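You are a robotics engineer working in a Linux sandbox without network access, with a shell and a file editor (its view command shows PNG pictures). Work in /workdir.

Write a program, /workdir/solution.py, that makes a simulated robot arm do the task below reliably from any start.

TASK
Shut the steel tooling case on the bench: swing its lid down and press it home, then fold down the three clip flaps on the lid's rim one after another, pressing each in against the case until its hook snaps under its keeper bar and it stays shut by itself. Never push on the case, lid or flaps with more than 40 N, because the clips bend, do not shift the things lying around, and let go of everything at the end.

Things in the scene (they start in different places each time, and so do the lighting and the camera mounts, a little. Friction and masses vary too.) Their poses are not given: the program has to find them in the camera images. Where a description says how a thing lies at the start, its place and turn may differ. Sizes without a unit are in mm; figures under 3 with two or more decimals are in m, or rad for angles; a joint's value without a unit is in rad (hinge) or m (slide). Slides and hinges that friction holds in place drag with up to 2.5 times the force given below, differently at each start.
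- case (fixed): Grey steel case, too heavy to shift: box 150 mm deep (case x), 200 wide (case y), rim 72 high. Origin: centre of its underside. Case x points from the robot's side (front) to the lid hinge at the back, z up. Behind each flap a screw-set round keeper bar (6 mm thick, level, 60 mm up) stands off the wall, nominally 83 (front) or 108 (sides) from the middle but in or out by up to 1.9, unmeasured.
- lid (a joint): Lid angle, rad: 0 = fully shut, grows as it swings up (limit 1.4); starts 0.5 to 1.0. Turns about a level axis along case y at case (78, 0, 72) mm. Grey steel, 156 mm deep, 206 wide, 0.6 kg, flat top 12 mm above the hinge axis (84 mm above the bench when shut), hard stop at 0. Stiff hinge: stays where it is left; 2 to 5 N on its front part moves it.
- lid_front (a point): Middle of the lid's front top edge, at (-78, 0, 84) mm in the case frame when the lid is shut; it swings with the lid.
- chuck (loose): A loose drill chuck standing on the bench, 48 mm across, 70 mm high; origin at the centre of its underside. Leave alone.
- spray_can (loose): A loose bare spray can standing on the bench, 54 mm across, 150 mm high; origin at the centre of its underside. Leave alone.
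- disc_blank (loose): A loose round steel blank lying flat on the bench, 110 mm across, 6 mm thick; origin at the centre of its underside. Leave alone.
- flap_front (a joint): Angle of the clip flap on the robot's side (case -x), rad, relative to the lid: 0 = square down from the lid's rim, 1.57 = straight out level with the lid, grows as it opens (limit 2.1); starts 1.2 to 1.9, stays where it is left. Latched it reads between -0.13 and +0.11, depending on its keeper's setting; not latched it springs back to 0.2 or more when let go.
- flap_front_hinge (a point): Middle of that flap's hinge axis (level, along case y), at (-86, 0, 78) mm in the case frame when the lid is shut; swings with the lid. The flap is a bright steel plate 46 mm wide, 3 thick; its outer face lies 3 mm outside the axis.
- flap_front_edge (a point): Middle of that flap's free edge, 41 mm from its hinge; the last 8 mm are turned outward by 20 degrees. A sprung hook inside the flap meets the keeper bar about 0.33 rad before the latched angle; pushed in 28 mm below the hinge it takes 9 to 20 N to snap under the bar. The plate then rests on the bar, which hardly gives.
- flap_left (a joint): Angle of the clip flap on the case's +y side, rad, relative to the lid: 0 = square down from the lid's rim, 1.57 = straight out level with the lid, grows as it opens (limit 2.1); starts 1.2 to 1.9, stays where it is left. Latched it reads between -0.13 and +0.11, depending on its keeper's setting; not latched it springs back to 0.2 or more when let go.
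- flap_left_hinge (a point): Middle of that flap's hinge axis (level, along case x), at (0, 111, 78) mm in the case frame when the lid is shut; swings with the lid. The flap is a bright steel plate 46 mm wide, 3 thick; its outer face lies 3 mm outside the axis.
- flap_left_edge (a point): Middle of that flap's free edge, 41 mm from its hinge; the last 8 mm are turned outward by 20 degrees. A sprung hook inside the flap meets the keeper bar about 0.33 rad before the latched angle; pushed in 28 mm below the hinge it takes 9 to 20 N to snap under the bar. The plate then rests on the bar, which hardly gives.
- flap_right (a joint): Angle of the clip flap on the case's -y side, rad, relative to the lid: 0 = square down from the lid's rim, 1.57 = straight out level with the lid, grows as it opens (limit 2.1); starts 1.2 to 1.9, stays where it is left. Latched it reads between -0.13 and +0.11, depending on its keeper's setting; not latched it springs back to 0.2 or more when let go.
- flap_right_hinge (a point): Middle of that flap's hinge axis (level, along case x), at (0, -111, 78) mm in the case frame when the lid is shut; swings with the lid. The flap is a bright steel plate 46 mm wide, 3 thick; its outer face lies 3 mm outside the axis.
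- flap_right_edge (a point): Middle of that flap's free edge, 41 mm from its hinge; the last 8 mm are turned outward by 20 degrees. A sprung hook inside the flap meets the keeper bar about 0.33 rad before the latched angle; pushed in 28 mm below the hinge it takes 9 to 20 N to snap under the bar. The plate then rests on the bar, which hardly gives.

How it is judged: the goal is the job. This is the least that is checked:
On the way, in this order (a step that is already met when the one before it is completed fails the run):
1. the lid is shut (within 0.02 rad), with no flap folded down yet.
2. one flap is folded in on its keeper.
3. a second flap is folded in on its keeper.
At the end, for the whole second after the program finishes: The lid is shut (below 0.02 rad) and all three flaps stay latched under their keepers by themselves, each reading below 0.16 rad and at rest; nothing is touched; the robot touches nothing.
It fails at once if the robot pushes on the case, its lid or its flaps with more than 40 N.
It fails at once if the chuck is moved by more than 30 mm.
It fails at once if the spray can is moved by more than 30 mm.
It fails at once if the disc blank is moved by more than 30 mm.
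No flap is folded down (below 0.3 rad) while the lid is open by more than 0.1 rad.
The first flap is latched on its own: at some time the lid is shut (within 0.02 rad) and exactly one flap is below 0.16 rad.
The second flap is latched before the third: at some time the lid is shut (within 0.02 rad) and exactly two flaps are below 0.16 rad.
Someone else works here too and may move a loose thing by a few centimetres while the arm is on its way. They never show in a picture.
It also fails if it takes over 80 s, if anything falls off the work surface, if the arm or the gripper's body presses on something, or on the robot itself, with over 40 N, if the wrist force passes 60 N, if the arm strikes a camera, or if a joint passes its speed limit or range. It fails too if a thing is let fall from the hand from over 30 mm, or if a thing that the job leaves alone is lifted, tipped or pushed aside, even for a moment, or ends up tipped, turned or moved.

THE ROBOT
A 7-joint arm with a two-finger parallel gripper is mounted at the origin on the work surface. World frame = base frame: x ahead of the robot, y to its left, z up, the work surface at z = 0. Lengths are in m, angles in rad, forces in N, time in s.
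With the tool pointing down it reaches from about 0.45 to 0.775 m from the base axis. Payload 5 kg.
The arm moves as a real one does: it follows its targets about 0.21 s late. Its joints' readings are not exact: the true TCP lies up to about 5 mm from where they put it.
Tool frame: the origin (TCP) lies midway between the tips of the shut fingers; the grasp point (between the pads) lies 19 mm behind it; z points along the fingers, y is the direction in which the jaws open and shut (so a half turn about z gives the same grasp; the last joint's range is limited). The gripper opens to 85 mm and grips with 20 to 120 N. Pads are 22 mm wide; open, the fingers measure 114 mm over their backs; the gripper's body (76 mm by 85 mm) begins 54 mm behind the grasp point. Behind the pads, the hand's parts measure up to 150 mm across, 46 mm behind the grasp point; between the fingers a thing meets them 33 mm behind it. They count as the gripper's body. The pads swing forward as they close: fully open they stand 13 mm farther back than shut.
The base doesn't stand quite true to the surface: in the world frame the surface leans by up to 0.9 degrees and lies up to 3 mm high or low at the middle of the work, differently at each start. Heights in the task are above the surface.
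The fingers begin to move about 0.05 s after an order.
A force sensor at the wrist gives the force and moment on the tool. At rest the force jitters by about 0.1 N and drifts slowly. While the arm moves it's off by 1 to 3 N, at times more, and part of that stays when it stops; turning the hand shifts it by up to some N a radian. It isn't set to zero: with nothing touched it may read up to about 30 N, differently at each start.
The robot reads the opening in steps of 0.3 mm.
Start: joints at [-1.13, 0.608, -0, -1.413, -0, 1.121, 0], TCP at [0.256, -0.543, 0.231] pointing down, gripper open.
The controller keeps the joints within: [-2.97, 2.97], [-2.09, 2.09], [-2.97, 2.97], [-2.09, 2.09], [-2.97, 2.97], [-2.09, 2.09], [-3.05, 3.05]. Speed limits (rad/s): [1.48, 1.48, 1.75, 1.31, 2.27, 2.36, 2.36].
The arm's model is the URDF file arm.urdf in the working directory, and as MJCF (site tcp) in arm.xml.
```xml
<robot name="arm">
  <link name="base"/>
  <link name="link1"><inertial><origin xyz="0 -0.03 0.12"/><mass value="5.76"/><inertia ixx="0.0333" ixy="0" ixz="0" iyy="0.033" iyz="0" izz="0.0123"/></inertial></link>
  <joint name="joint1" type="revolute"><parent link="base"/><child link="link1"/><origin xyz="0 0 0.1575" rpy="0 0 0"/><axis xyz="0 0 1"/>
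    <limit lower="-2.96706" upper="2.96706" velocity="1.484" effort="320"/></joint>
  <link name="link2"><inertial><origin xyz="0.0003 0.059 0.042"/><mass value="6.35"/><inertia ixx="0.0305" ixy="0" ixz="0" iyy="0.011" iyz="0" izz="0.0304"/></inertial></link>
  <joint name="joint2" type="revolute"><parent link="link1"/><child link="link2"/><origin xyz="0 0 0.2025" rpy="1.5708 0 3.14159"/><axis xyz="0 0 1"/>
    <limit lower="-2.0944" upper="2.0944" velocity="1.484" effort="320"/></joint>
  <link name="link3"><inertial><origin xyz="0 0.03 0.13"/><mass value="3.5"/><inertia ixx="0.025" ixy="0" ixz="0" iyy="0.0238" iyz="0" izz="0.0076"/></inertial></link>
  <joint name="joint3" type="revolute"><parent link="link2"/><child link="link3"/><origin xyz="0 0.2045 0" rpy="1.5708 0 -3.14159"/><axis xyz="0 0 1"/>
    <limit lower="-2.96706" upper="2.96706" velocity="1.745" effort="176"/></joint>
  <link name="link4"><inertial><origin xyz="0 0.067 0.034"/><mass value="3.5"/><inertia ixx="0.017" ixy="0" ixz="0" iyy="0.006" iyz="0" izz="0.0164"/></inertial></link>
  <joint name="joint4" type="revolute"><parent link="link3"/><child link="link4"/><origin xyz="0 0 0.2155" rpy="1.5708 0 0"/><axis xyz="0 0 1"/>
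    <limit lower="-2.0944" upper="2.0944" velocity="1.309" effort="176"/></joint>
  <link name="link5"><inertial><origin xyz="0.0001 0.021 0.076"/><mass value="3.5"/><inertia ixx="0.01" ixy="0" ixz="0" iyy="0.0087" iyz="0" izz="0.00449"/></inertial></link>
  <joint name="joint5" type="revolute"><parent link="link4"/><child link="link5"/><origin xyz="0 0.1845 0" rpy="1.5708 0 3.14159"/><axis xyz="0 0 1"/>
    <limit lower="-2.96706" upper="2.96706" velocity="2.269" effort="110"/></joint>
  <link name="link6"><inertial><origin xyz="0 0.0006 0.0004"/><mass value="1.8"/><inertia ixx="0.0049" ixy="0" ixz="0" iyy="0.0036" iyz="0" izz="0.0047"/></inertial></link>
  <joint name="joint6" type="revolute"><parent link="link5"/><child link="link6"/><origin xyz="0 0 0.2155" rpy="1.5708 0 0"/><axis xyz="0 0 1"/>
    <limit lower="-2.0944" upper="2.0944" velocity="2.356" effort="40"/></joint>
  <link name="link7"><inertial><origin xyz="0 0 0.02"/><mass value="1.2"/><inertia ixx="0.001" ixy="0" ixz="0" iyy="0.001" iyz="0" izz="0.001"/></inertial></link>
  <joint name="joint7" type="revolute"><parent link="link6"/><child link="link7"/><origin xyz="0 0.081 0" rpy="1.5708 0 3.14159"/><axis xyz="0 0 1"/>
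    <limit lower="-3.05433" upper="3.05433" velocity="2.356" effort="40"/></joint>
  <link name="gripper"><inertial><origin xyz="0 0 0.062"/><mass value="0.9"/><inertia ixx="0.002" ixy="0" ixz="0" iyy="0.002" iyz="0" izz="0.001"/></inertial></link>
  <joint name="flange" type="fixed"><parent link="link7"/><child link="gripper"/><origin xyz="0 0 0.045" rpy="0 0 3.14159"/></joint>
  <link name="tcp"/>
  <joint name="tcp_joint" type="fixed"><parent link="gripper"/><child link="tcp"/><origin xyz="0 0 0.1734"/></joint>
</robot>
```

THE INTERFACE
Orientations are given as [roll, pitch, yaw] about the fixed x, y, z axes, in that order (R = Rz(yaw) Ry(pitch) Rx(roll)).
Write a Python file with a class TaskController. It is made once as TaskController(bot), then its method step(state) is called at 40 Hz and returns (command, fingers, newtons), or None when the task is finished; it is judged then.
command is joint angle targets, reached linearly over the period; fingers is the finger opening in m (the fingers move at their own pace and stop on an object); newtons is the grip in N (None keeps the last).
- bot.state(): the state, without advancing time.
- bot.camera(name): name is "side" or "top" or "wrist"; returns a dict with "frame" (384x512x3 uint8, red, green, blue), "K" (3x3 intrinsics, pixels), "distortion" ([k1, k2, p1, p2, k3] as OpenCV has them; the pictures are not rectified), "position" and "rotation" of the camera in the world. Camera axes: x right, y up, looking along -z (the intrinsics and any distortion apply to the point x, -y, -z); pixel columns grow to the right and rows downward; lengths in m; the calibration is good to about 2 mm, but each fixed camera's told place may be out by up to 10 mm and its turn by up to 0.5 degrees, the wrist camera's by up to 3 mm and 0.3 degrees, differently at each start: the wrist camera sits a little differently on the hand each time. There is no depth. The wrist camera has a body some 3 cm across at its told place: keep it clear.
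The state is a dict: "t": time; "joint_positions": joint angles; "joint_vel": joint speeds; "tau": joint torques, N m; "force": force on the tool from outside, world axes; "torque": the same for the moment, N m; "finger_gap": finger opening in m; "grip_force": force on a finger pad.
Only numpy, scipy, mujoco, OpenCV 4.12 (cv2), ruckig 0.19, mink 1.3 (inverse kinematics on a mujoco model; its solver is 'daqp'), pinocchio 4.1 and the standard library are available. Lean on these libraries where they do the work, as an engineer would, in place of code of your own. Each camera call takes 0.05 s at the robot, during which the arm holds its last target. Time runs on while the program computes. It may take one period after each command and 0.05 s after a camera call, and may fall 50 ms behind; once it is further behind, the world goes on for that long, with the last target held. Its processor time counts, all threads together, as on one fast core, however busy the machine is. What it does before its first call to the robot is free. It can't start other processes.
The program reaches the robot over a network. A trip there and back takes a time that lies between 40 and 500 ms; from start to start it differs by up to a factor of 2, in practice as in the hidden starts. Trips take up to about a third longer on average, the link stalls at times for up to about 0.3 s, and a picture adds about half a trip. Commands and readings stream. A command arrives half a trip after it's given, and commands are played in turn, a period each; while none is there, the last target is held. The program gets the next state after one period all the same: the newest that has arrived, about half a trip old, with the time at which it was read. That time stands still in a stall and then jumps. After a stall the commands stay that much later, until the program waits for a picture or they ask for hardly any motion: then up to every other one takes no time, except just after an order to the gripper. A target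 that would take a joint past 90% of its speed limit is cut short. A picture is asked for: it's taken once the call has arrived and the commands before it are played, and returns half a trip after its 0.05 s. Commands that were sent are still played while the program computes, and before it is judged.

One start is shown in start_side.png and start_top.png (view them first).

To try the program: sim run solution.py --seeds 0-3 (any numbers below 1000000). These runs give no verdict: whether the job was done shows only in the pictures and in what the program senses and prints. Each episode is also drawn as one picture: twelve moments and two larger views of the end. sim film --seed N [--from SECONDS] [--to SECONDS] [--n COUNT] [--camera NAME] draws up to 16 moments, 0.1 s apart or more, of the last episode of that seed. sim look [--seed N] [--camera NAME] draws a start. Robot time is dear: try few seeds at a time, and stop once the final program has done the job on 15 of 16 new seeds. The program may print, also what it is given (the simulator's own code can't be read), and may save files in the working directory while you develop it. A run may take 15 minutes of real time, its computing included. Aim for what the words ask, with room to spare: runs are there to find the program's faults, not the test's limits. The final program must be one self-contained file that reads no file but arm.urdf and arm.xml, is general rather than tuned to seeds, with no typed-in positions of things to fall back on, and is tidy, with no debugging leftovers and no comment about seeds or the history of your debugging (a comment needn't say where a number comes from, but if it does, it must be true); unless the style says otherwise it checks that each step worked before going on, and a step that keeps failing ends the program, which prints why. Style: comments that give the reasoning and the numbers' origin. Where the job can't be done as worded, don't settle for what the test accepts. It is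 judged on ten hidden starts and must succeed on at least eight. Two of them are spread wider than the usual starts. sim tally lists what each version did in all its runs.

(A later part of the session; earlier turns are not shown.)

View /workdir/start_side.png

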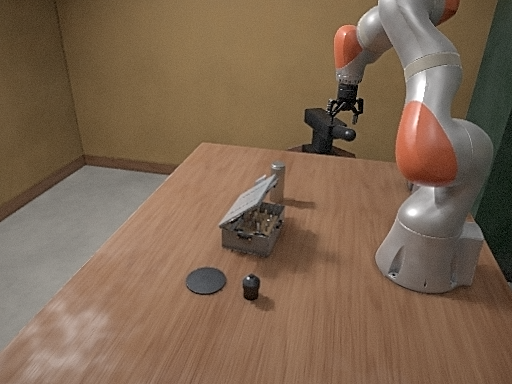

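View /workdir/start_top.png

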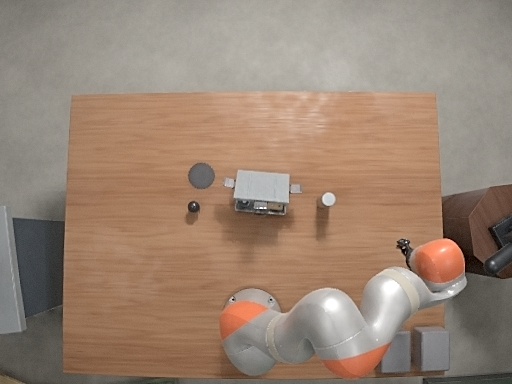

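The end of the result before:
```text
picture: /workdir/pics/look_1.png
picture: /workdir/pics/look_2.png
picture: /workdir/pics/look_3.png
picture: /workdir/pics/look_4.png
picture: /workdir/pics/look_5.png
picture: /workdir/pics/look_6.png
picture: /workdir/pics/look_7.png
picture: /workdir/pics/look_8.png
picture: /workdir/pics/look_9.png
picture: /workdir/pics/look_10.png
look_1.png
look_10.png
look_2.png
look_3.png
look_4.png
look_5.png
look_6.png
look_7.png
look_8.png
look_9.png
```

```bash
cd /workdir; python -c "
import cv2,numpy as np
ims=[cv2.imread(f'pics/look_{i}.png') for i in range(1,11)]
print([i.shape for i in ims])
ims=[cv2.resize(i,(512,384)) for i in ims]+[np.zeros((384,512,3),np.uint8)]*2
cv2.imwrite('m.png',np.vstack([np.hstack(ims[i:i+3]) for i in (0,3,6,9)]))"
```

View /workdir/m.png

```text
[(384, 512, 3), (384, 512, 3), (384, 512, 3), (384, 512, 3), (384, 512, 3), (384, 512, 3), (384, 512, 3), (384, 512, 3), (384, 512, 3), (384, 512, 3)]
```

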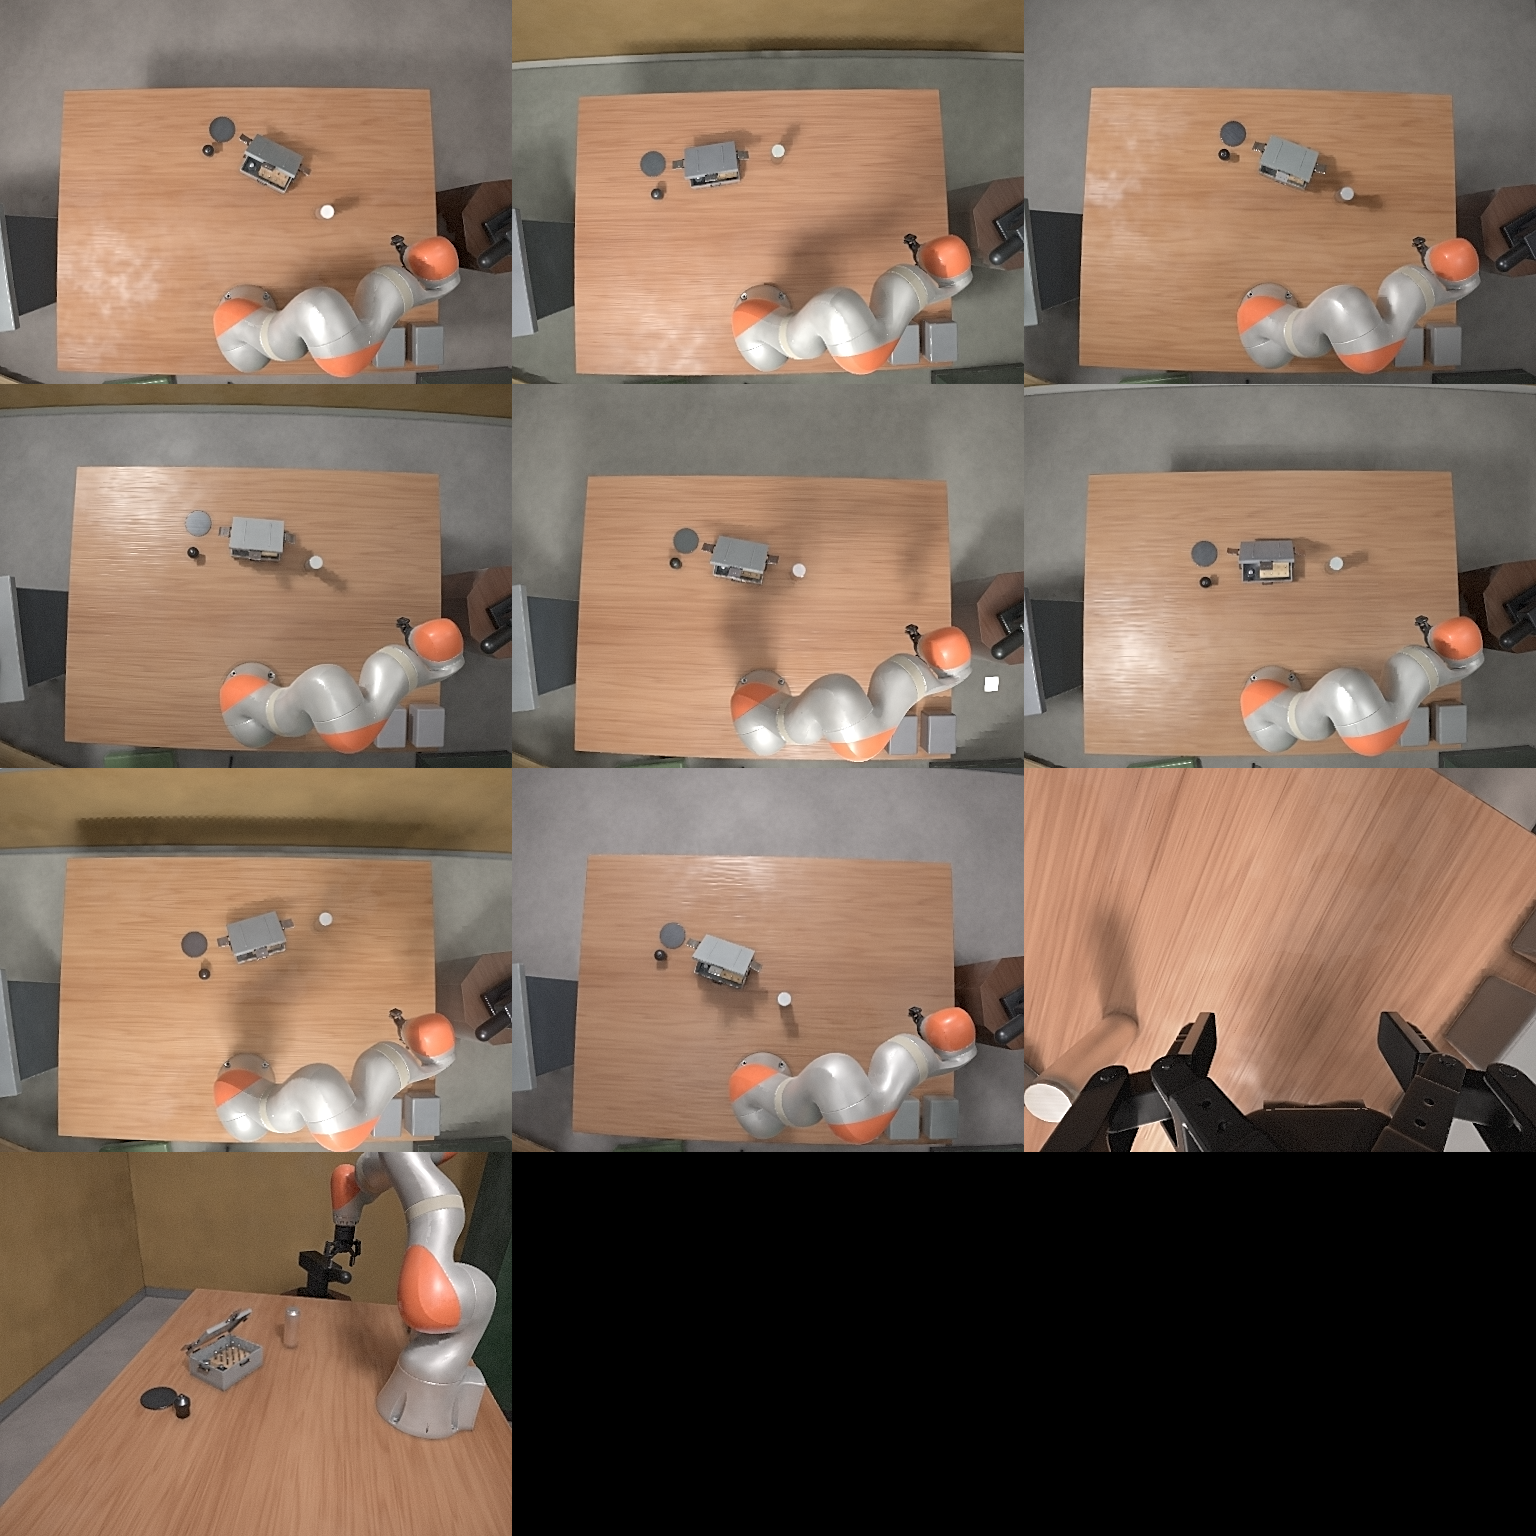

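```bash
mkdir -p /workdir/dev /workdir/data; cd /workdir; cat > dev/probe.py <<'E'
import numpy as np, mujoco, pickle, time
from scipy.spatial.transform import Rotation as Rot
m=mujoco.MjModel.from_xml_path('arm.xml'); d=mujoco.MjData(m)
def fk(q):
    d.qpos[:]=q; mujoco.mj_kinematics(m,d); mujoco.mj_comPos(m,d); return d.site_xpos[0].copy(), d.site_xmat[0].reshape(3,3).copy()
def ik(p,R,q):
    q=q.copy()
    for i in range(100):
        a,B=fk(q); e=np.r_[p-a,Rot.from_matrix(R@B.T).as_rotvec()]
        if np.linalg.norm(e)<1e-6: break
        J=np.zeros((6,7)); mujoco.mj_jacSite(m,d,J[:3],J[3:],0); J[:,2]=0
        dq=J.T@np.linalg.solve(J@J.T+1e-4*np.eye(6),e); q+=dq*min(1,.2/abs(dq).max())
    return q
class TaskController:
    def __init__(s,bot): s.bot=bot; s.g=s.run(); s.f=0.085; s.log=[]; s.pics=[]
    def step(s,st):
        s.st=st; s.log.append((st,getattr(s,'q',None)))
        q=next(s.g,None)
        if q is None:
            pickle.dump((s.log,s.pics),open('data/probe_%d.pkl'%int(time.time()*10),'wb')); return None
        s.q=q; return q,s.f,None
    def mv(s,q1,T):
        q0=s.q; n=int(T*40)
        for i in range(n):
            u=(i+1)/n; yield q0+(q1-q0)*u**3*(10-15*u+6*u*u)
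        for i in range(24): yield q1
    def pic(s,n):
        c=s.bot.camera(n); st=s.bot.state(); s.pics.append((n,c,st)); p,R=fk(st['joint_positions'])
        print(n,st['t'],c['K'].ravel(),c['distortion'],c['position'],R.T@(c['position']-p),(R.T@c['rotation']).round(3).tolist())
    def run(s):
        s.q=np.array(s.st['joint_positions']); print(s.st, fk(s.q))
        for n in('top','side','wrist'): s.pic(n)
        s.f=0
        for p,yaw in (((.5,0,.36),0),((.45,0.1,.3),0),((.45,-0.1,.3),0)):
            R=Rot.from_euler('xyz',[0,np.pi,yaw]).as_matrix()
            q=ik(np.array(p),R,np.array([0,.5,0,-1.4,0,1.2,0])); print(q)
            yield from s.mv(q,2); s.pic('wrist')
        s.pic('side')
E
sim run dev/probe.py --seeds 0
```

```text
seed 0: ran (10.07 s)
  peaks (forces smoothed over 0.04 s; joint_speed as a share of its limit): {'wrist_N': 3.38, 'joint_speed': 0.89}
  printed:
    {'t': 0.0, 'joint_positions': array([-1.13000296e+00,  6.07798525e-01,  5.79357037e-06, -1.41319852e+00,
           -9.37651023e-08,  1.12059231e+00,  5.57238295e-06]), 'joint_vel': array([-0.00357088, -0.00142889, -0.00269356,  0.00027086,  0.00158577,
            0.00558922,  0.00039315]), 'tau': array([-1.84534964e-01, -5.80449093e+01, -5.25517759e-01,  2.39724066e+01,
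           -6.59678991e-01, -1.50672239e-02,  8.95460840e-03]), 'force': array([ 3.06529058,  5.80216555, -9.712929  ]), 'torque': array([ 0.18052959, -0.01467494,  0.04660632]), 'grip_force': 0.0, 'finger_gap': 0.085312} (array([ 0.25599224, -0.54263746,  0.23132071]), array([[ 4.26658613e-01, -9.04412753e-01,  4.89152955e-06],
           [-9.04412753e-01, -4.26658613e-01,  1.59662568e-06],
           [ 6.43004584e-07, -5.10517581e-06, -1.00000000e+00]]))
    top 0.1083 [411.04946902   0.         253.3608283    0.         411.04946902
     192.18300503   0.           0.           1.        ] [-0.11231772  0.          0.          0.          0.        ] [ 0.36165118 -0.03763387  1.70045398] [-0.41165572 -0.31103125 -1.46912869] [0.029, -0.079, 1.581]
    side 0.2417 [384.36334571   0.         256.05173124   0.         384.36334571
     189.14385414   0.           0.           1.        ] [-0.03494029  0.          0.          0.          0.        ] [0.31423893 0.95366455 0.72212197] [-1.32841778 -0.69110202 -0.49079046] [0.465, -0.942, 2.953]
    wrist 0.3583 [278.81196942   0.         251.62010758   0.         278.81196942
     190.5054905    0.           0.           1.        ] [-0.03297372  0.          0.          0.          0.        ] [ 0.29953667 -0.6064526   0.37346809] [ 0.07629348 -0.01215739 -0.14214819] [-0.129, 0.274, 2.7]
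    [ 2.26751688e-08  2.74834328e-01  0.00000000e+00 -1.56114840e+00
     -1.76112794e-06  1.30560732e+00 -3.14158705e+00]
    wrist 3.125 [278.81196942   0.         251.62010758   0.         278.81196942
     190.5054905    0.           0.           1.        ] [-0.03297372  0.          0.          0.          0.        ] [ 0.42293254 -0.0051734   0.50212926] [ 0.07627969 -0.01219359 -0.14213794] [0.301, -0.029, -1.479]
    [ 2.18667669e-01  2.36461627e-01  0.00000000e+00 -1.77029104e+00
     -3.15576291e-06  1.13483735e+00 -2.92291872e+00]
    wrist 5.8667 [278.81196942   0.         251.62010758   0.         278.81196942
     190.5054905    0.           0.           1.        ] [-0.03297372  0.          0.          0.          0.        ] [0.37371099 0.08783766 0.4421532 ] [ 0.07629224 -0.01215782 -0.14215061] [0.303, -0.001, -1.571]
    [-2.18669695e-01  2.36461635e-01  0.00000000e+00 -1.77029093e+00
     -3.41121637e-06  1.13483742e+00 -3.36025592e+00]
    wrist 8.6 [278.81196942   0.         251.62010758   0.         278.81196942
     190.5054905    0.           0.           1.        ] [-0.03297372  0.          0.          0.          0.        ] [ 0.37367929 -0.08809299  0.44214906] [ 0.07629864 -0.0120964  -0.1421494 ] [0.288, -0.093, -1.261]
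    side 8.7333 [384.36334571   0.         256.05173124   0.         384.36334571
     189.14385414   0.           0.           1.        ] [-0.03494029  0.          0.          0.          0.        ] [0.31423893 0.95366455 0.72212197] [ 0.45132565  0.96168994 -0.42212847] [-1.006, 0.303, 2.953]
seed 0 drawn, picture: /workdir/pics/film_1_0.png
1 run
```

```bash
cd /workdir; cat > dev/v.py <<'E'
import pickle,glob,cv2,numpy as np,sys
sys.path.insert(0,'dev')
from probe import fk,Rot
log,pics=pickle.load(open(glob.glob('data/probe*')[0],'rb'))
for n,c,st in pics:
    p,R=fk(st['joint_positions']); C=Rot.from_euler('xyz',c['rotation']).as_matrix()
    print(n,c.keys(),(R.T@C).round(3) if n=='wrist' else C.round(3))
ims=[cv2.resize(c['frame'][:,:,::-1],None,fx=1.8,fy=1.8,interpolation=cv2.INTER_CUBIC) for n,c,st in pics[3:]]
cv2.imwrite('m.png',np.vstack([np.hstack(ims[:2]),np.hstack(ims[2:])]))
for st,q in log[:130:4]: print(st['t'],st['force'].round(1),st['joint_positions'][0].round(3),None if q is None else q[0].round(3),st['finger_gap'])
E
python dev/v.py
```

View /workdir/m.png

View /workdir/pics/film_1_0.png

```text
top dict_keys(['frame', 'K', 'distortion', 'position', 'rotation']) [[-0.01   0.996 -0.083]
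 [-1.    -0.011 -0.007]
 [-0.008  0.083  0.996]]
side dict_keys(['frame', 'K', 'distortion', 'position', 'rotation']) [[-0.982  0.109 -0.154]
 [-0.188 -0.485  0.854]
 [ 0.019  0.868  0.497]]
wrist dict_keys(['frame', 'K', 'distortion', 'position', 'rotation']) [[ 0.     0.955  0.298]
 [ 1.    -0.    -0.001]
 [-0.001  0.298 -0.955]]
wrist dict_keys(['frame', 'K', 'distortion', 'position', 'rotation']) [[ 0.     0.955  0.298]
 [ 1.    -0.    -0.001]
 [-0.001  0.298 -0.955]]
wrist dict_keys(['frame', 'K', 'distortion', 'position', 'rotation']) [[ 0.     0.955  0.298]
 [ 1.    -0.    -0.001]
 [-0.001  0.298 -0.955]]
wrist dict_keys(['frame', 'K', 'distortion', 'position', 'rotation']) [[ 0.001  0.955  0.298]
 [ 1.    -0.    -0.001]
 [-0.001  0.298 -0.955]]
side dict_keys(['frame', 'K', 'distortion', 'position', 'rotation']) [[-0.982  0.109 -0.154]
 [-0.188 -0.485  0.854]
 [ 0.019  0.868  0.497]]
0.0 [ 3.1  5.8 -9.7] -1.13 None 0.085312
0.4667 [ 3.   5.9 -9.7] -1.13 -1.129 0.085312
0.5667 [  2.9   5.7 -10. ] -1.13 -1.12 0.073272
0.6667 [ 2.4  5.7 -9.6] -1.128 -1.1 0.059168000000000005
0.7167 [  1.8   5.1 -10.1] -1.126 -1.065 0.0516
0.8667 [  2.1   4.9 -10.5] -1.107 -1.013 0.028208
0.9667 [  0.    4.  -11.1] -1.084 -0.946 0.012384000000000001
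1.0583 [  0.8   5.4 -10.2] -1.05 -0.864 0.000344
1.1667 [  1.8   4.2 -11.1] -0.993 -0.771 0.0
1.2667 [  1.    5.  -10.1] -0.927 -0.67 0.0
1.3667 [  1.5   7.2 -10.9] -0.855 -0.565 0.0
1.4667 [  1.9   4.3 -10.3] -0.781 -0.46 0.0
1.5667 [ 0.6  4.2 -9.7] -0.705 -0.359 0.0
1.6667 [ 2.6  2.6 -9.5] -0.629 -0.266 0.0
1.7667 [  1.3   5.6 -10.9] -0.553 -0.184 0.0
1.8583 [  3.5   1.4 -10.2] -0.483 -0.117 0.0
1.9667 [  3.9   1.3 -10.1] -0.401 -0.065 0.0
2.0667 [  3.3   1.6 -10.3] -0.325 -0.03 0.0
2.1667 [  2.6   2.5 -10.5] -0.248 -0.01 0.0
2.2583 [ 4.7  3.4 -8.5] -0.178 -0.001 0.0
2.3667 [ 3.1  5.9 -9.7] -0.098 0.0 0.0
2.4667 [ 3.6  6.3 -9.2] -0.045 0.0 0.0
2.5667 [ 3.8  4.2 -9.2] -0.019 0.0 0.0
2.6667 [ 3.9  3.7 -9.9] -0.008 0.0 0.0
2.7667 [  4.3   3.7 -10.2] -0.003 0.0 0.0
2.8583 [ 3.9  3.  -9.8] -0.001 0.0 0.0
2.9667 [ 4.   3.1 -9.6] -0.0 0.0 0.0
3.225 [  4.2   2.9 -10. ] -0.0 0.0 0.0
3.325 [ 4.2  2.9 -9.9] -0.0 0.002 0.0
3.425 [ 4.1  2.9 -9.8] 0.0 0.006 0.0
3.525 [  4.3   2.9 -10. ] 0.001 0.013 0.0
3.625 [  3.9   2.6 -10.2] 0.004 0.023 0.0
3.725 [ 3.6  2.6 -9.7] 0.009 0.036 0.0
```

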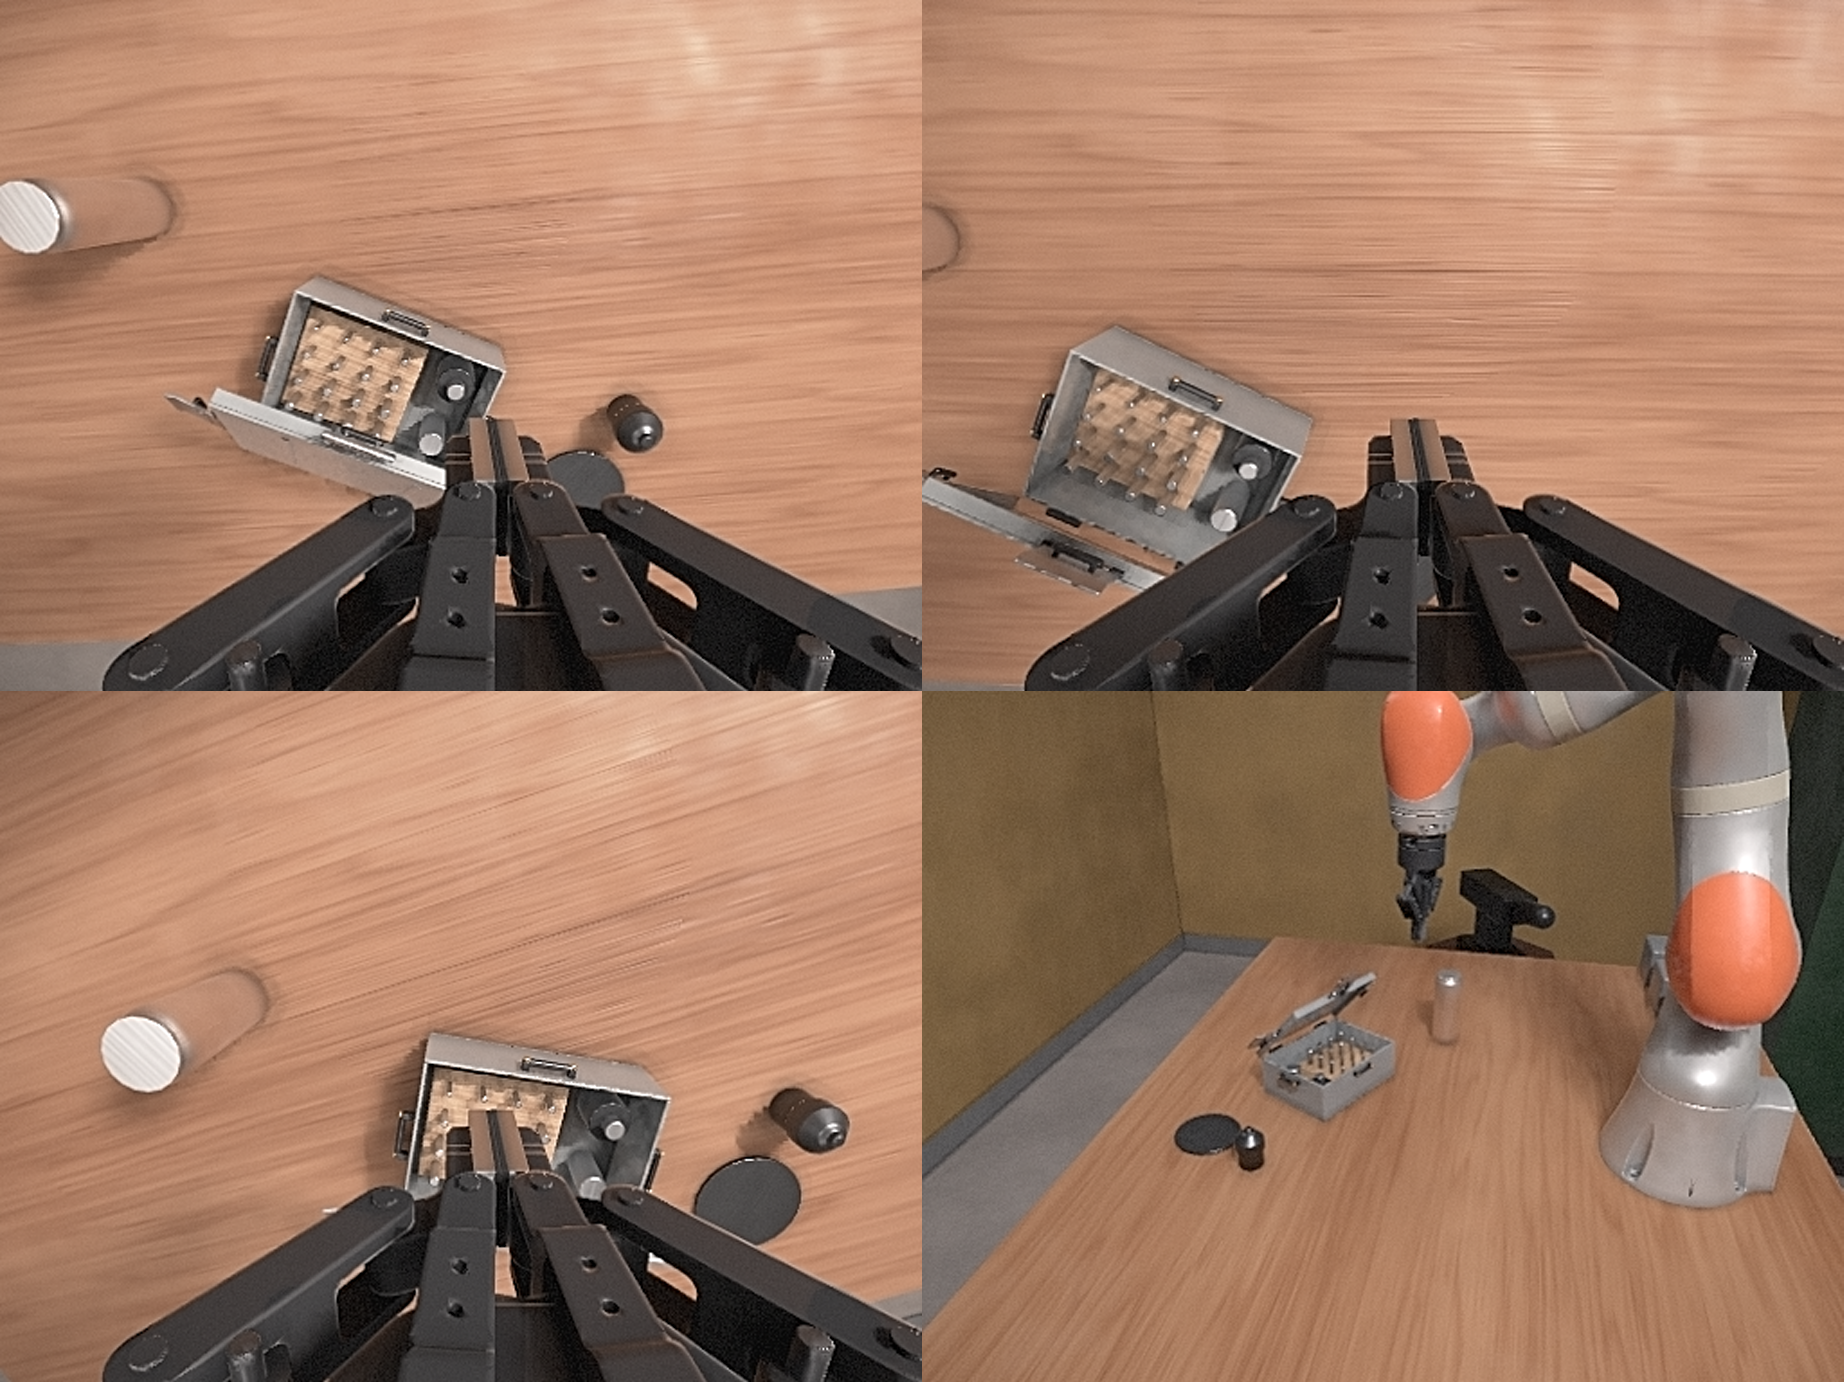

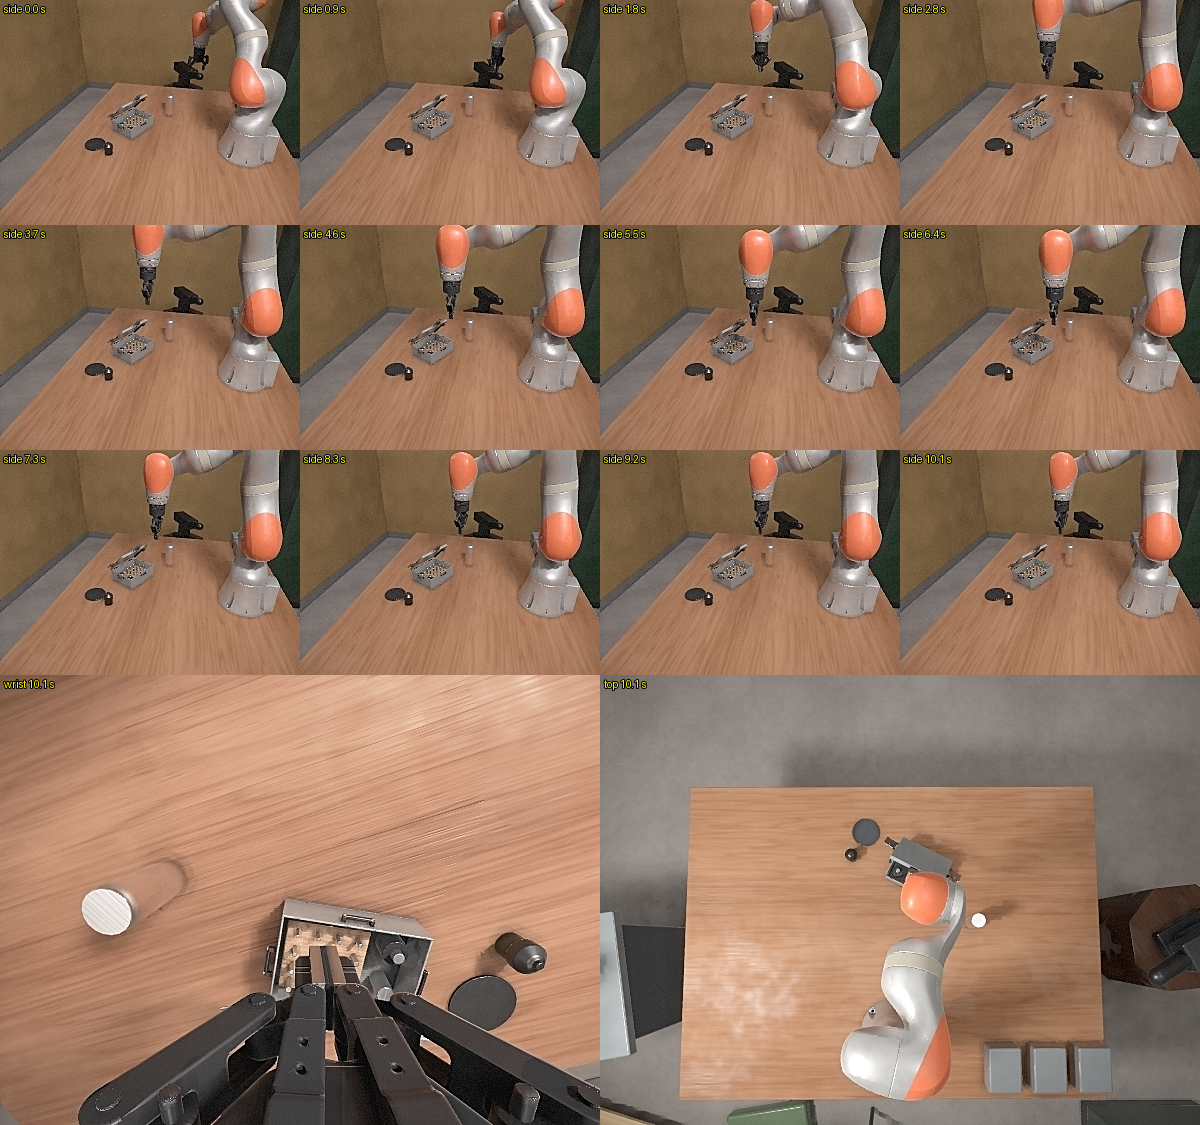

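```bash
cd /workdir; cat > dev/a_head.py <<'E'
import itertools
from dataclasses import dataclass, replace

import cv2
import mink
import mujoco
import numpy as np
import ruckig
from scipy.ndimage import map_coordinates
from scipy.optimize import least_squares
from scipy.spatial.transform import Rotation

cv2.setNumThreads(1)  # all threads are charged to the robot's clock

DT = 1 / 40
UP = np.array([0.0, 0.0, 1.0])

# The case, in its own frame (task description).
BOX = ((-0.075, 0.075), (-0.100, 0.100), (0.0, 0.072))
LID = ((-0.078, 0.078), (-0.103, 0.103), (0.072, 0.084))
LID_AXIS = np.array([0.078, 0.0, 0.072])
LID_TOP = 0.084
FLAP_HINGES = {"front": np.array([-0.086, 0.0, 0.078]),
               "left": np.array([0.0, 0.111, 0.078]),
               "right": np.array([0.0, -0.111, 0.078])}
FLAP_FACE = 0.003  # the plate's outer face, outside its hinge axis

# Loose things tall enough to meet the hand: radius, height, and the height of
# the part that shows as a grey disc from above. The can's side mirrors the
# bench, so only its top shows. The 6 mm blank is passed over (BENCH_GAP).
LOOSE = {"spray can": (0.027, 0.150, 0.150), "chuck": (0.024, 0.070, 0.030)}


class Failure(Exception):
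    """A step that cannot be done; the text says why."""


def turn(axis, angle):
    return Rotation.from_rotvec(np.asarray(axis, float) * angle).as_matrix()


def corners(box):
    return np.array(list(itertools.product(*box)))


@dataclass(frozen=True)
class Case:
    """The case's place in the world and its lid angle."""
    x: float
    y: float
    z: float
    yaw: float
    lid: float

    @property
    def rotation(self):
        return turn(UP, self.yaw)

    def to_world(self, points):
        return np.asarray(points) @ self.rotation.T + [self.x, self.y, self.z]

    def lid_to_world(self, points):
        """For points that swing with the lid, given as they lie when it is shut."""
        return self.to_world((np.asarray(points) - LID_AXIS) @ turn([0, 1, 0], self.lid).T + LID_AXIS)


E
cat > dev/b_vision.py <<'E'
# ---------------------------------------------------------------- vision

class View:
    """One picture with its camera model, reduced to how grey each pixel is."""

    # In the wrist camera's picture the shut fingers begin at about row 230.
    FINGER_ROW = 222

    def __init__(self, shot, on_wrist):
        self.K = np.asarray(shot["K"], float)
        self.position = np.asarray(shot["position"], float)
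        # Columns: OpenCV's camera axes (x right, y down, z ahead) in the world.
        self.axes = Rotation.from_euler("xyz", shot["rotation"]).as_matrix() * [1, -1, -1]
        frame = cv2.undistort(shot["frame"], self.K, np.asarray(shot["distortion"], float))
        rgb = cv2.GaussianBlur(frame.astype(np.float32), (0, 0), 0.7)
        if on_wrist:
            rgb = rgb[:self.FINGER_ROW]
        self.bright = rgb.mean(axis=2)
        # Wood is reddish and steel is not. Dividing by brightness removes the
        # shadows; the constant keeps the noise of black pixels down.
        red = (rgb[..., 0] - rgb[..., 2]) / (rgb.sum(axis=2) + 15)
        rows, cols = red.shape
        wood = np.percentile(red[rows // 4:3 * rows // 4, cols // 5:4 * cols // 5], 70)
        self.grey = np.clip((0.8 * wood - red) / (0.6 * wood), 0, 1).astype(np.float32)

    def project(self, points):
        local = (np.asarray(points) - self.position) @ self.axes
        return (local / local[..., 2:]) @ self.K[:2].T

    def on_level(self, pixel, z):
        ray = self.axes @ np.linalg.solve(self.K, [*pixel, 1.0])
        return self.position + ray * (z - self.position[2]) / ray[2]

    def sample(self, image, pixels):
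        """Values at fractional pixels; NaN outside the picture."""
        return map_coordinates(image, [pixels[..., 1], pixels[..., 0]], order=1, cval=np.nan)

    def outlines(self, case):
        """The convex outlines of box and lid."""
        return [cv2.convexHull(self.project(points).astype(np.float32))
                for points in (case.to_world(corners(BOX)), case.lid_to_world(corners(LID)))]


def search_case(view, guess, yaws, lids, reach):
    """Coarse fit: slide the case's silhouette over the picture, within `reach`
    of the guess, for each yaw and lid angle. It scores by being grey inside and
    not grey in a band around, so the grey floor scores nothing."""
    centre = view.project(guess.to_world([0, 0, LID_TOP]))
    per_metre = view.K[0, 0] / (view.position[2] - LID_TOP)
    shrink = min(1.0, 250 / per_metre)  # work at about 4 mm a pixel
    half, slide = int(0.22 * per_metre * shrink), int(reach * per_metre * shrink)
    size = 2 * (half + slide) + 1
    warp = np.c_[np.eye(2) * shrink, half + slide - centre * shrink]
    grey = cv2.warpAffine(cv2.GaussianBlur(view.grey, (0, 0), 0.5 / shrink), warp, (size, size),
                          borderValue=0.3)
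    best = (-1.0, guess)
    for yaw, lid in itertools.product(yaws, lids):
        case = replace(guess, yaw=yaw, lid=lid)
        inside = np.zeros((2 * half + 1,) * 2, np.float32)
        for outline in view.outlines(case):
            cv2.fillConvexPoly(inside, np.int32(((outline - centre) * shrink + half) * 16), 1, shift=4)
        kernel = cv2.getStructuringElement(cv2.MORPH_ELLIPSE, (9, 9))
        outer = cv2.dilate(inside, kernel) - inside
        # The rim counts extra: further in, the open case shows a wooden block.
        inner = inside - 0.75 * cv2.erode(inside, kernel)
        scores = cv2.matchTemplate(grey, inner / inner.sum() - outer / outer.sum(), cv2.TM_CCORR)
        _, score, _, where = cv2.minMaxLoc(scores)
        if score > best[0]:
            x, y, _ = view.on_level(centre + (np.array(where) - slide) / shrink, guess.z + LID_TOP)
            best = (score, replace(case, x=x, y=y))
    return best


def edge_samples(box):
    """Points every 6 mm along a box's edges, with the edges' directions. The
    middle of the level edges is left out: flaps and keepers stand there."""
    points, directions = [], []
    for a, b in itertools.combinations(corners(box), 2):
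        if np.count_nonzero(a != b) == 1:
            length = np.linalg.norm(b - a)
            for along in np.arange(0.005, length - 0.004, 0.006):
                if a[2] != b[2] or abs(along - length / 2) > 0.030:
                    points.append(a + (b - a) * along / length)
                    directions.append((b - a) / length)
    return np.array(points), np.array(directions)


BOX_EDGES, LID_EDGES = edge_samples(BOX), edge_samples(LID)


def edge_points(case, step=0.0):
    return np.vstack([case.to_world(BOX_EDGES[0] + step * BOX_EDGES[1]),
                      case.lid_to_world(LID_EDGES[0] + step * LID_EDGES[1])])


def match_edges(view, case, span):
    """For the model's edge points on the silhouette, the grey-to-wood step
    within `span` pixels. Returns the points' indices, their outward normals,
    the pixels of the steps, and the number of points that were in sight."""
    pixels = view.project(edge_points(case))
    along = view.project(edge_points(case, 0.001)) - pixels
    normals = along[:, ::-1] * [1, -1] / (np.linalg.norm(along, axis=1, keepdims=True) + 1e-9)
    outlines = view.outlines(case)

    def covered(points):
        return np.array([any(cv2.pointPolygonTest(o, tuple(p), False) > 0 for o in outlines)
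                         for p in points])

    ahead, behind = covered(pixels + 0.2 * normals), covered(pixels - 0.2 * normals)
    normals[ahead] *= -1
    offsets = np.arange(-span - 1.5, span + 1.51, 0.25)
    profiles = view.sample(view.grey, pixels[:, None] + offsets[:, None] * normals[:, None])
    seen = np.flatnonzero((ahead != behind) & ~np.isnan(profiles).any(axis=1))
    # Mean of the 1.5 pixels inside less that of the 1.5 pixels outside.
    steps = np.lib.stride_tricks.sliding_window_view(profiles[seen], 13, axis=1) \
        @ np.r_[np.ones(6), 0, -np.ones(6)] / 6
    clear = steps.max(axis=1) > 0.3
    index, shift = seen[clear], offsets[6:-6][steps.argmax(axis=1)[clear]]
    return index, normals[index], pixels[index] + shift[:, None] * normals[index], len(seen)


def fit_case(view, case, free):
    """Fine fit of the fields named in `free` to the silhouette's edges.
    Returns the case and the share of the outline that lies within 1.5 pixels."""
    share = 0.0
    for span in (10, 6, 3, 3):
        index, normals, found, in_sight = match_edges(view, case, span)
        if len(index) < 25:
            return case, 0.0

        def misses(values):
            moved = replace(case, **dict(zip(free, values)))
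            return ((view.project(edge_points(moved)[index]) - found) * normals).sum(axis=1)

        fit = least_squares(misses, [getattr(case, name) for name in free], loss="cauchy",
                            f_scale=span / 4, x_scale="jac", max_nfev=12)
        case = replace(case, **dict(zip(free, fit.x)))
        share = np.count_nonzero(abs(fit.fun) < 1.5) / in_sight
    return case, share


def find_loose(view, case, name, centre, reach):
    """The place of the can or chuck within `reach` of `centre`, or None: a grey
    disc of its size on the wood, bright for the can and dark for the chuck."""
    radius, _, level = LOOSE[name]
    cell = 0.003
    ticks = np.arange(-reach - 0.045, reach + 0.045, cell)
    x, y = np.meshgrid(centre[0] + ticks, centre[1] + ticks)
    pixels = view.project(np.dstack([x, y, np.full_like(x, case.z + level)]))
    grey, bright = view.sample(view.grey, pixels), view.sample(view.bright, pixels)
    known = ~np.isnan(grey)
    if not known.any():
        return None
    relative = bright / np.nanmedian(view.bright)
    tone = np.clip((relative - 0.6) / 0.4 if name == "spray can" else (0.8 - relative) / 0.3, 0, 1)
    mask = np.zeros(view.grey.shape, np.float32)
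    for outline in view.outlines(case):
        cv2.fillConvexPoly(mask, np.int32(outline), 1)
    like = np.where(known & (view.sample(mask, pixels) < 0.5), grey * tone, 0).astype(np.float32)
    distance = np.hypot(*np.mgrid[-15:16, -15:16]) * cell
    disc, ring = distance < radius - 0.003, (distance > radius + 0.004) & (distance < radius + 0.016)
    scores = cv2.matchTemplate(like, np.float32(disc / disc.sum() - ring / ring.sum()), cv2.TM_CCORR)
    _, score, _, (col, row) = cv2.minMaxLoc(scores)
    return np.array([x[0, col + 15], y[row + 15, 0], score]) if score > 0.1 else None


E
cat dev/a_head.py dev/b_vision.py > dev/vis.py
cat > dev/t1.py <<'E'
import pickle,glob,sys,time
sys.path.insert(0,'dev')
from vis import *
def draw(v,c,case,loose={},z=2):
    im=cv2.undistort(c['frame'],v.K,np.array(c['distortion']))[:,:,::-1]
    im=cv2.resize(im,None,fx=z,fy=z,interpolation=cv2.INTER_CUBIC)
    for o in v.outlines(case): cv2.polylines(im,[np.int32(((o+.5)*z-.5)*16)],True,(0,255,0),1,cv2.LINE_AA,4)
    for n,p in loose.items():
        if p is None: continue
        r,h,l=LOOSE[n]; a=np.linspace(0,6.28,30)
        for zz in (0,h): cv2.polylines(im,[np.int32(v.project(np.c_[p[0]+r*np.cos(a),p[1]+r*np.sin(a),a*0+zz+case.z])*z)],True,(255,0,0),1)
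    return im
if __name__=='__main__':
  log,pics=pickle.load(open(glob.glob('data/probe*')[0],'rb'))
  t=time.time();v=View(pics[0][1],False)
  s,c=search_case(v,Case(.56,0,0,0,.75),np.radians(np.arange(-48,49,6)),[.75],.33); print(s,c,time.time()-t)
  L={n:find_loose(v,c,n,(c.x,c.y),.35) for n in LOOSE};print(L,time.time()-t)
  ims=[draw(v,pics[0][1],c,L),cv2.resize(np.uint8(np.dstack([v.grey]*3)*255),None,fx=2,fy=2)]
  for k in (3,4):
    t=time.time();v=View(pics[k][1],True)
    s,c2=search_case(v,c,c.yaw+np.radians([-8,-4,0,4,8]),[.5,.7,.9,1.1],.05); print(s,c2,time.time()-t)
    c2,s=fit_case(v,c2,('x','y','yaw','lid'));print(s,c2,time.time()-t)
    L={n:find_loose(v,c2,n,(c.x,c.y),.35) for n in LOOSE};print(L,time.time()-t)
    ims.append(draw(v,pics[k][1],c2,L))
  cv2.imwrite('m.png',np.vstack([np.hstack(ims[:2]),np.hstack(ims[2:])]))
E
python dev/t1.py
```

View /workdir/m.png

```text
0.6804766654968262 Case(x=np.float64(0.607676013233549), y=np.float64(-0.0972962855511132), z=0, yaw=np.float64(-0.5235987755982988), lid=0.75) 0.04437994956970215
{'spray can': array([ 0.41667601, -0.30329629,  0.96838492]), 'chuck': array([0.67467601, 0.15870371, 0.36546308])} 0.06984853744506836
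0.26598605513572693 Case(x=np.float64(0.607676013233549), y=np.float64(-0.09729628555111317), z=0, yaw=np.float64(-0.5235987755982988), lid=0.9) 0.029619693756103516
1.0 Case(x=np.float64(0.608050668319692), y=np.float64(-0.09549832108005113), z=0, yaw=np.float64(-0.4761887364499762), lid=np.float64(0.9)) 0.05597209930419922
{'spray can': array([ 0.41367601, -0.29429629,  0.79540282]), 'chuck': array([ 0.56967601, -0.20429629,  0.10718437])} 0.07339954376220703
0.19401340186595917 Case(x=np.float64(0.607676013233549), y=np.float64(-0.09729628555111318), z=0, yaw=np.float64(-0.45378560551852565), lid=0.5) 0.029058218002319336
1.0 Case(x=np.float64(0.6072699739145029), y=np.float64(-0.09742965822756126), z=0, yaw=np.float64(-0.4765068931195212), lid=np.float64(0.5)) 0.053362369537353516
{'spray can': None, 'chuck': None} 0.07178497314453125
```

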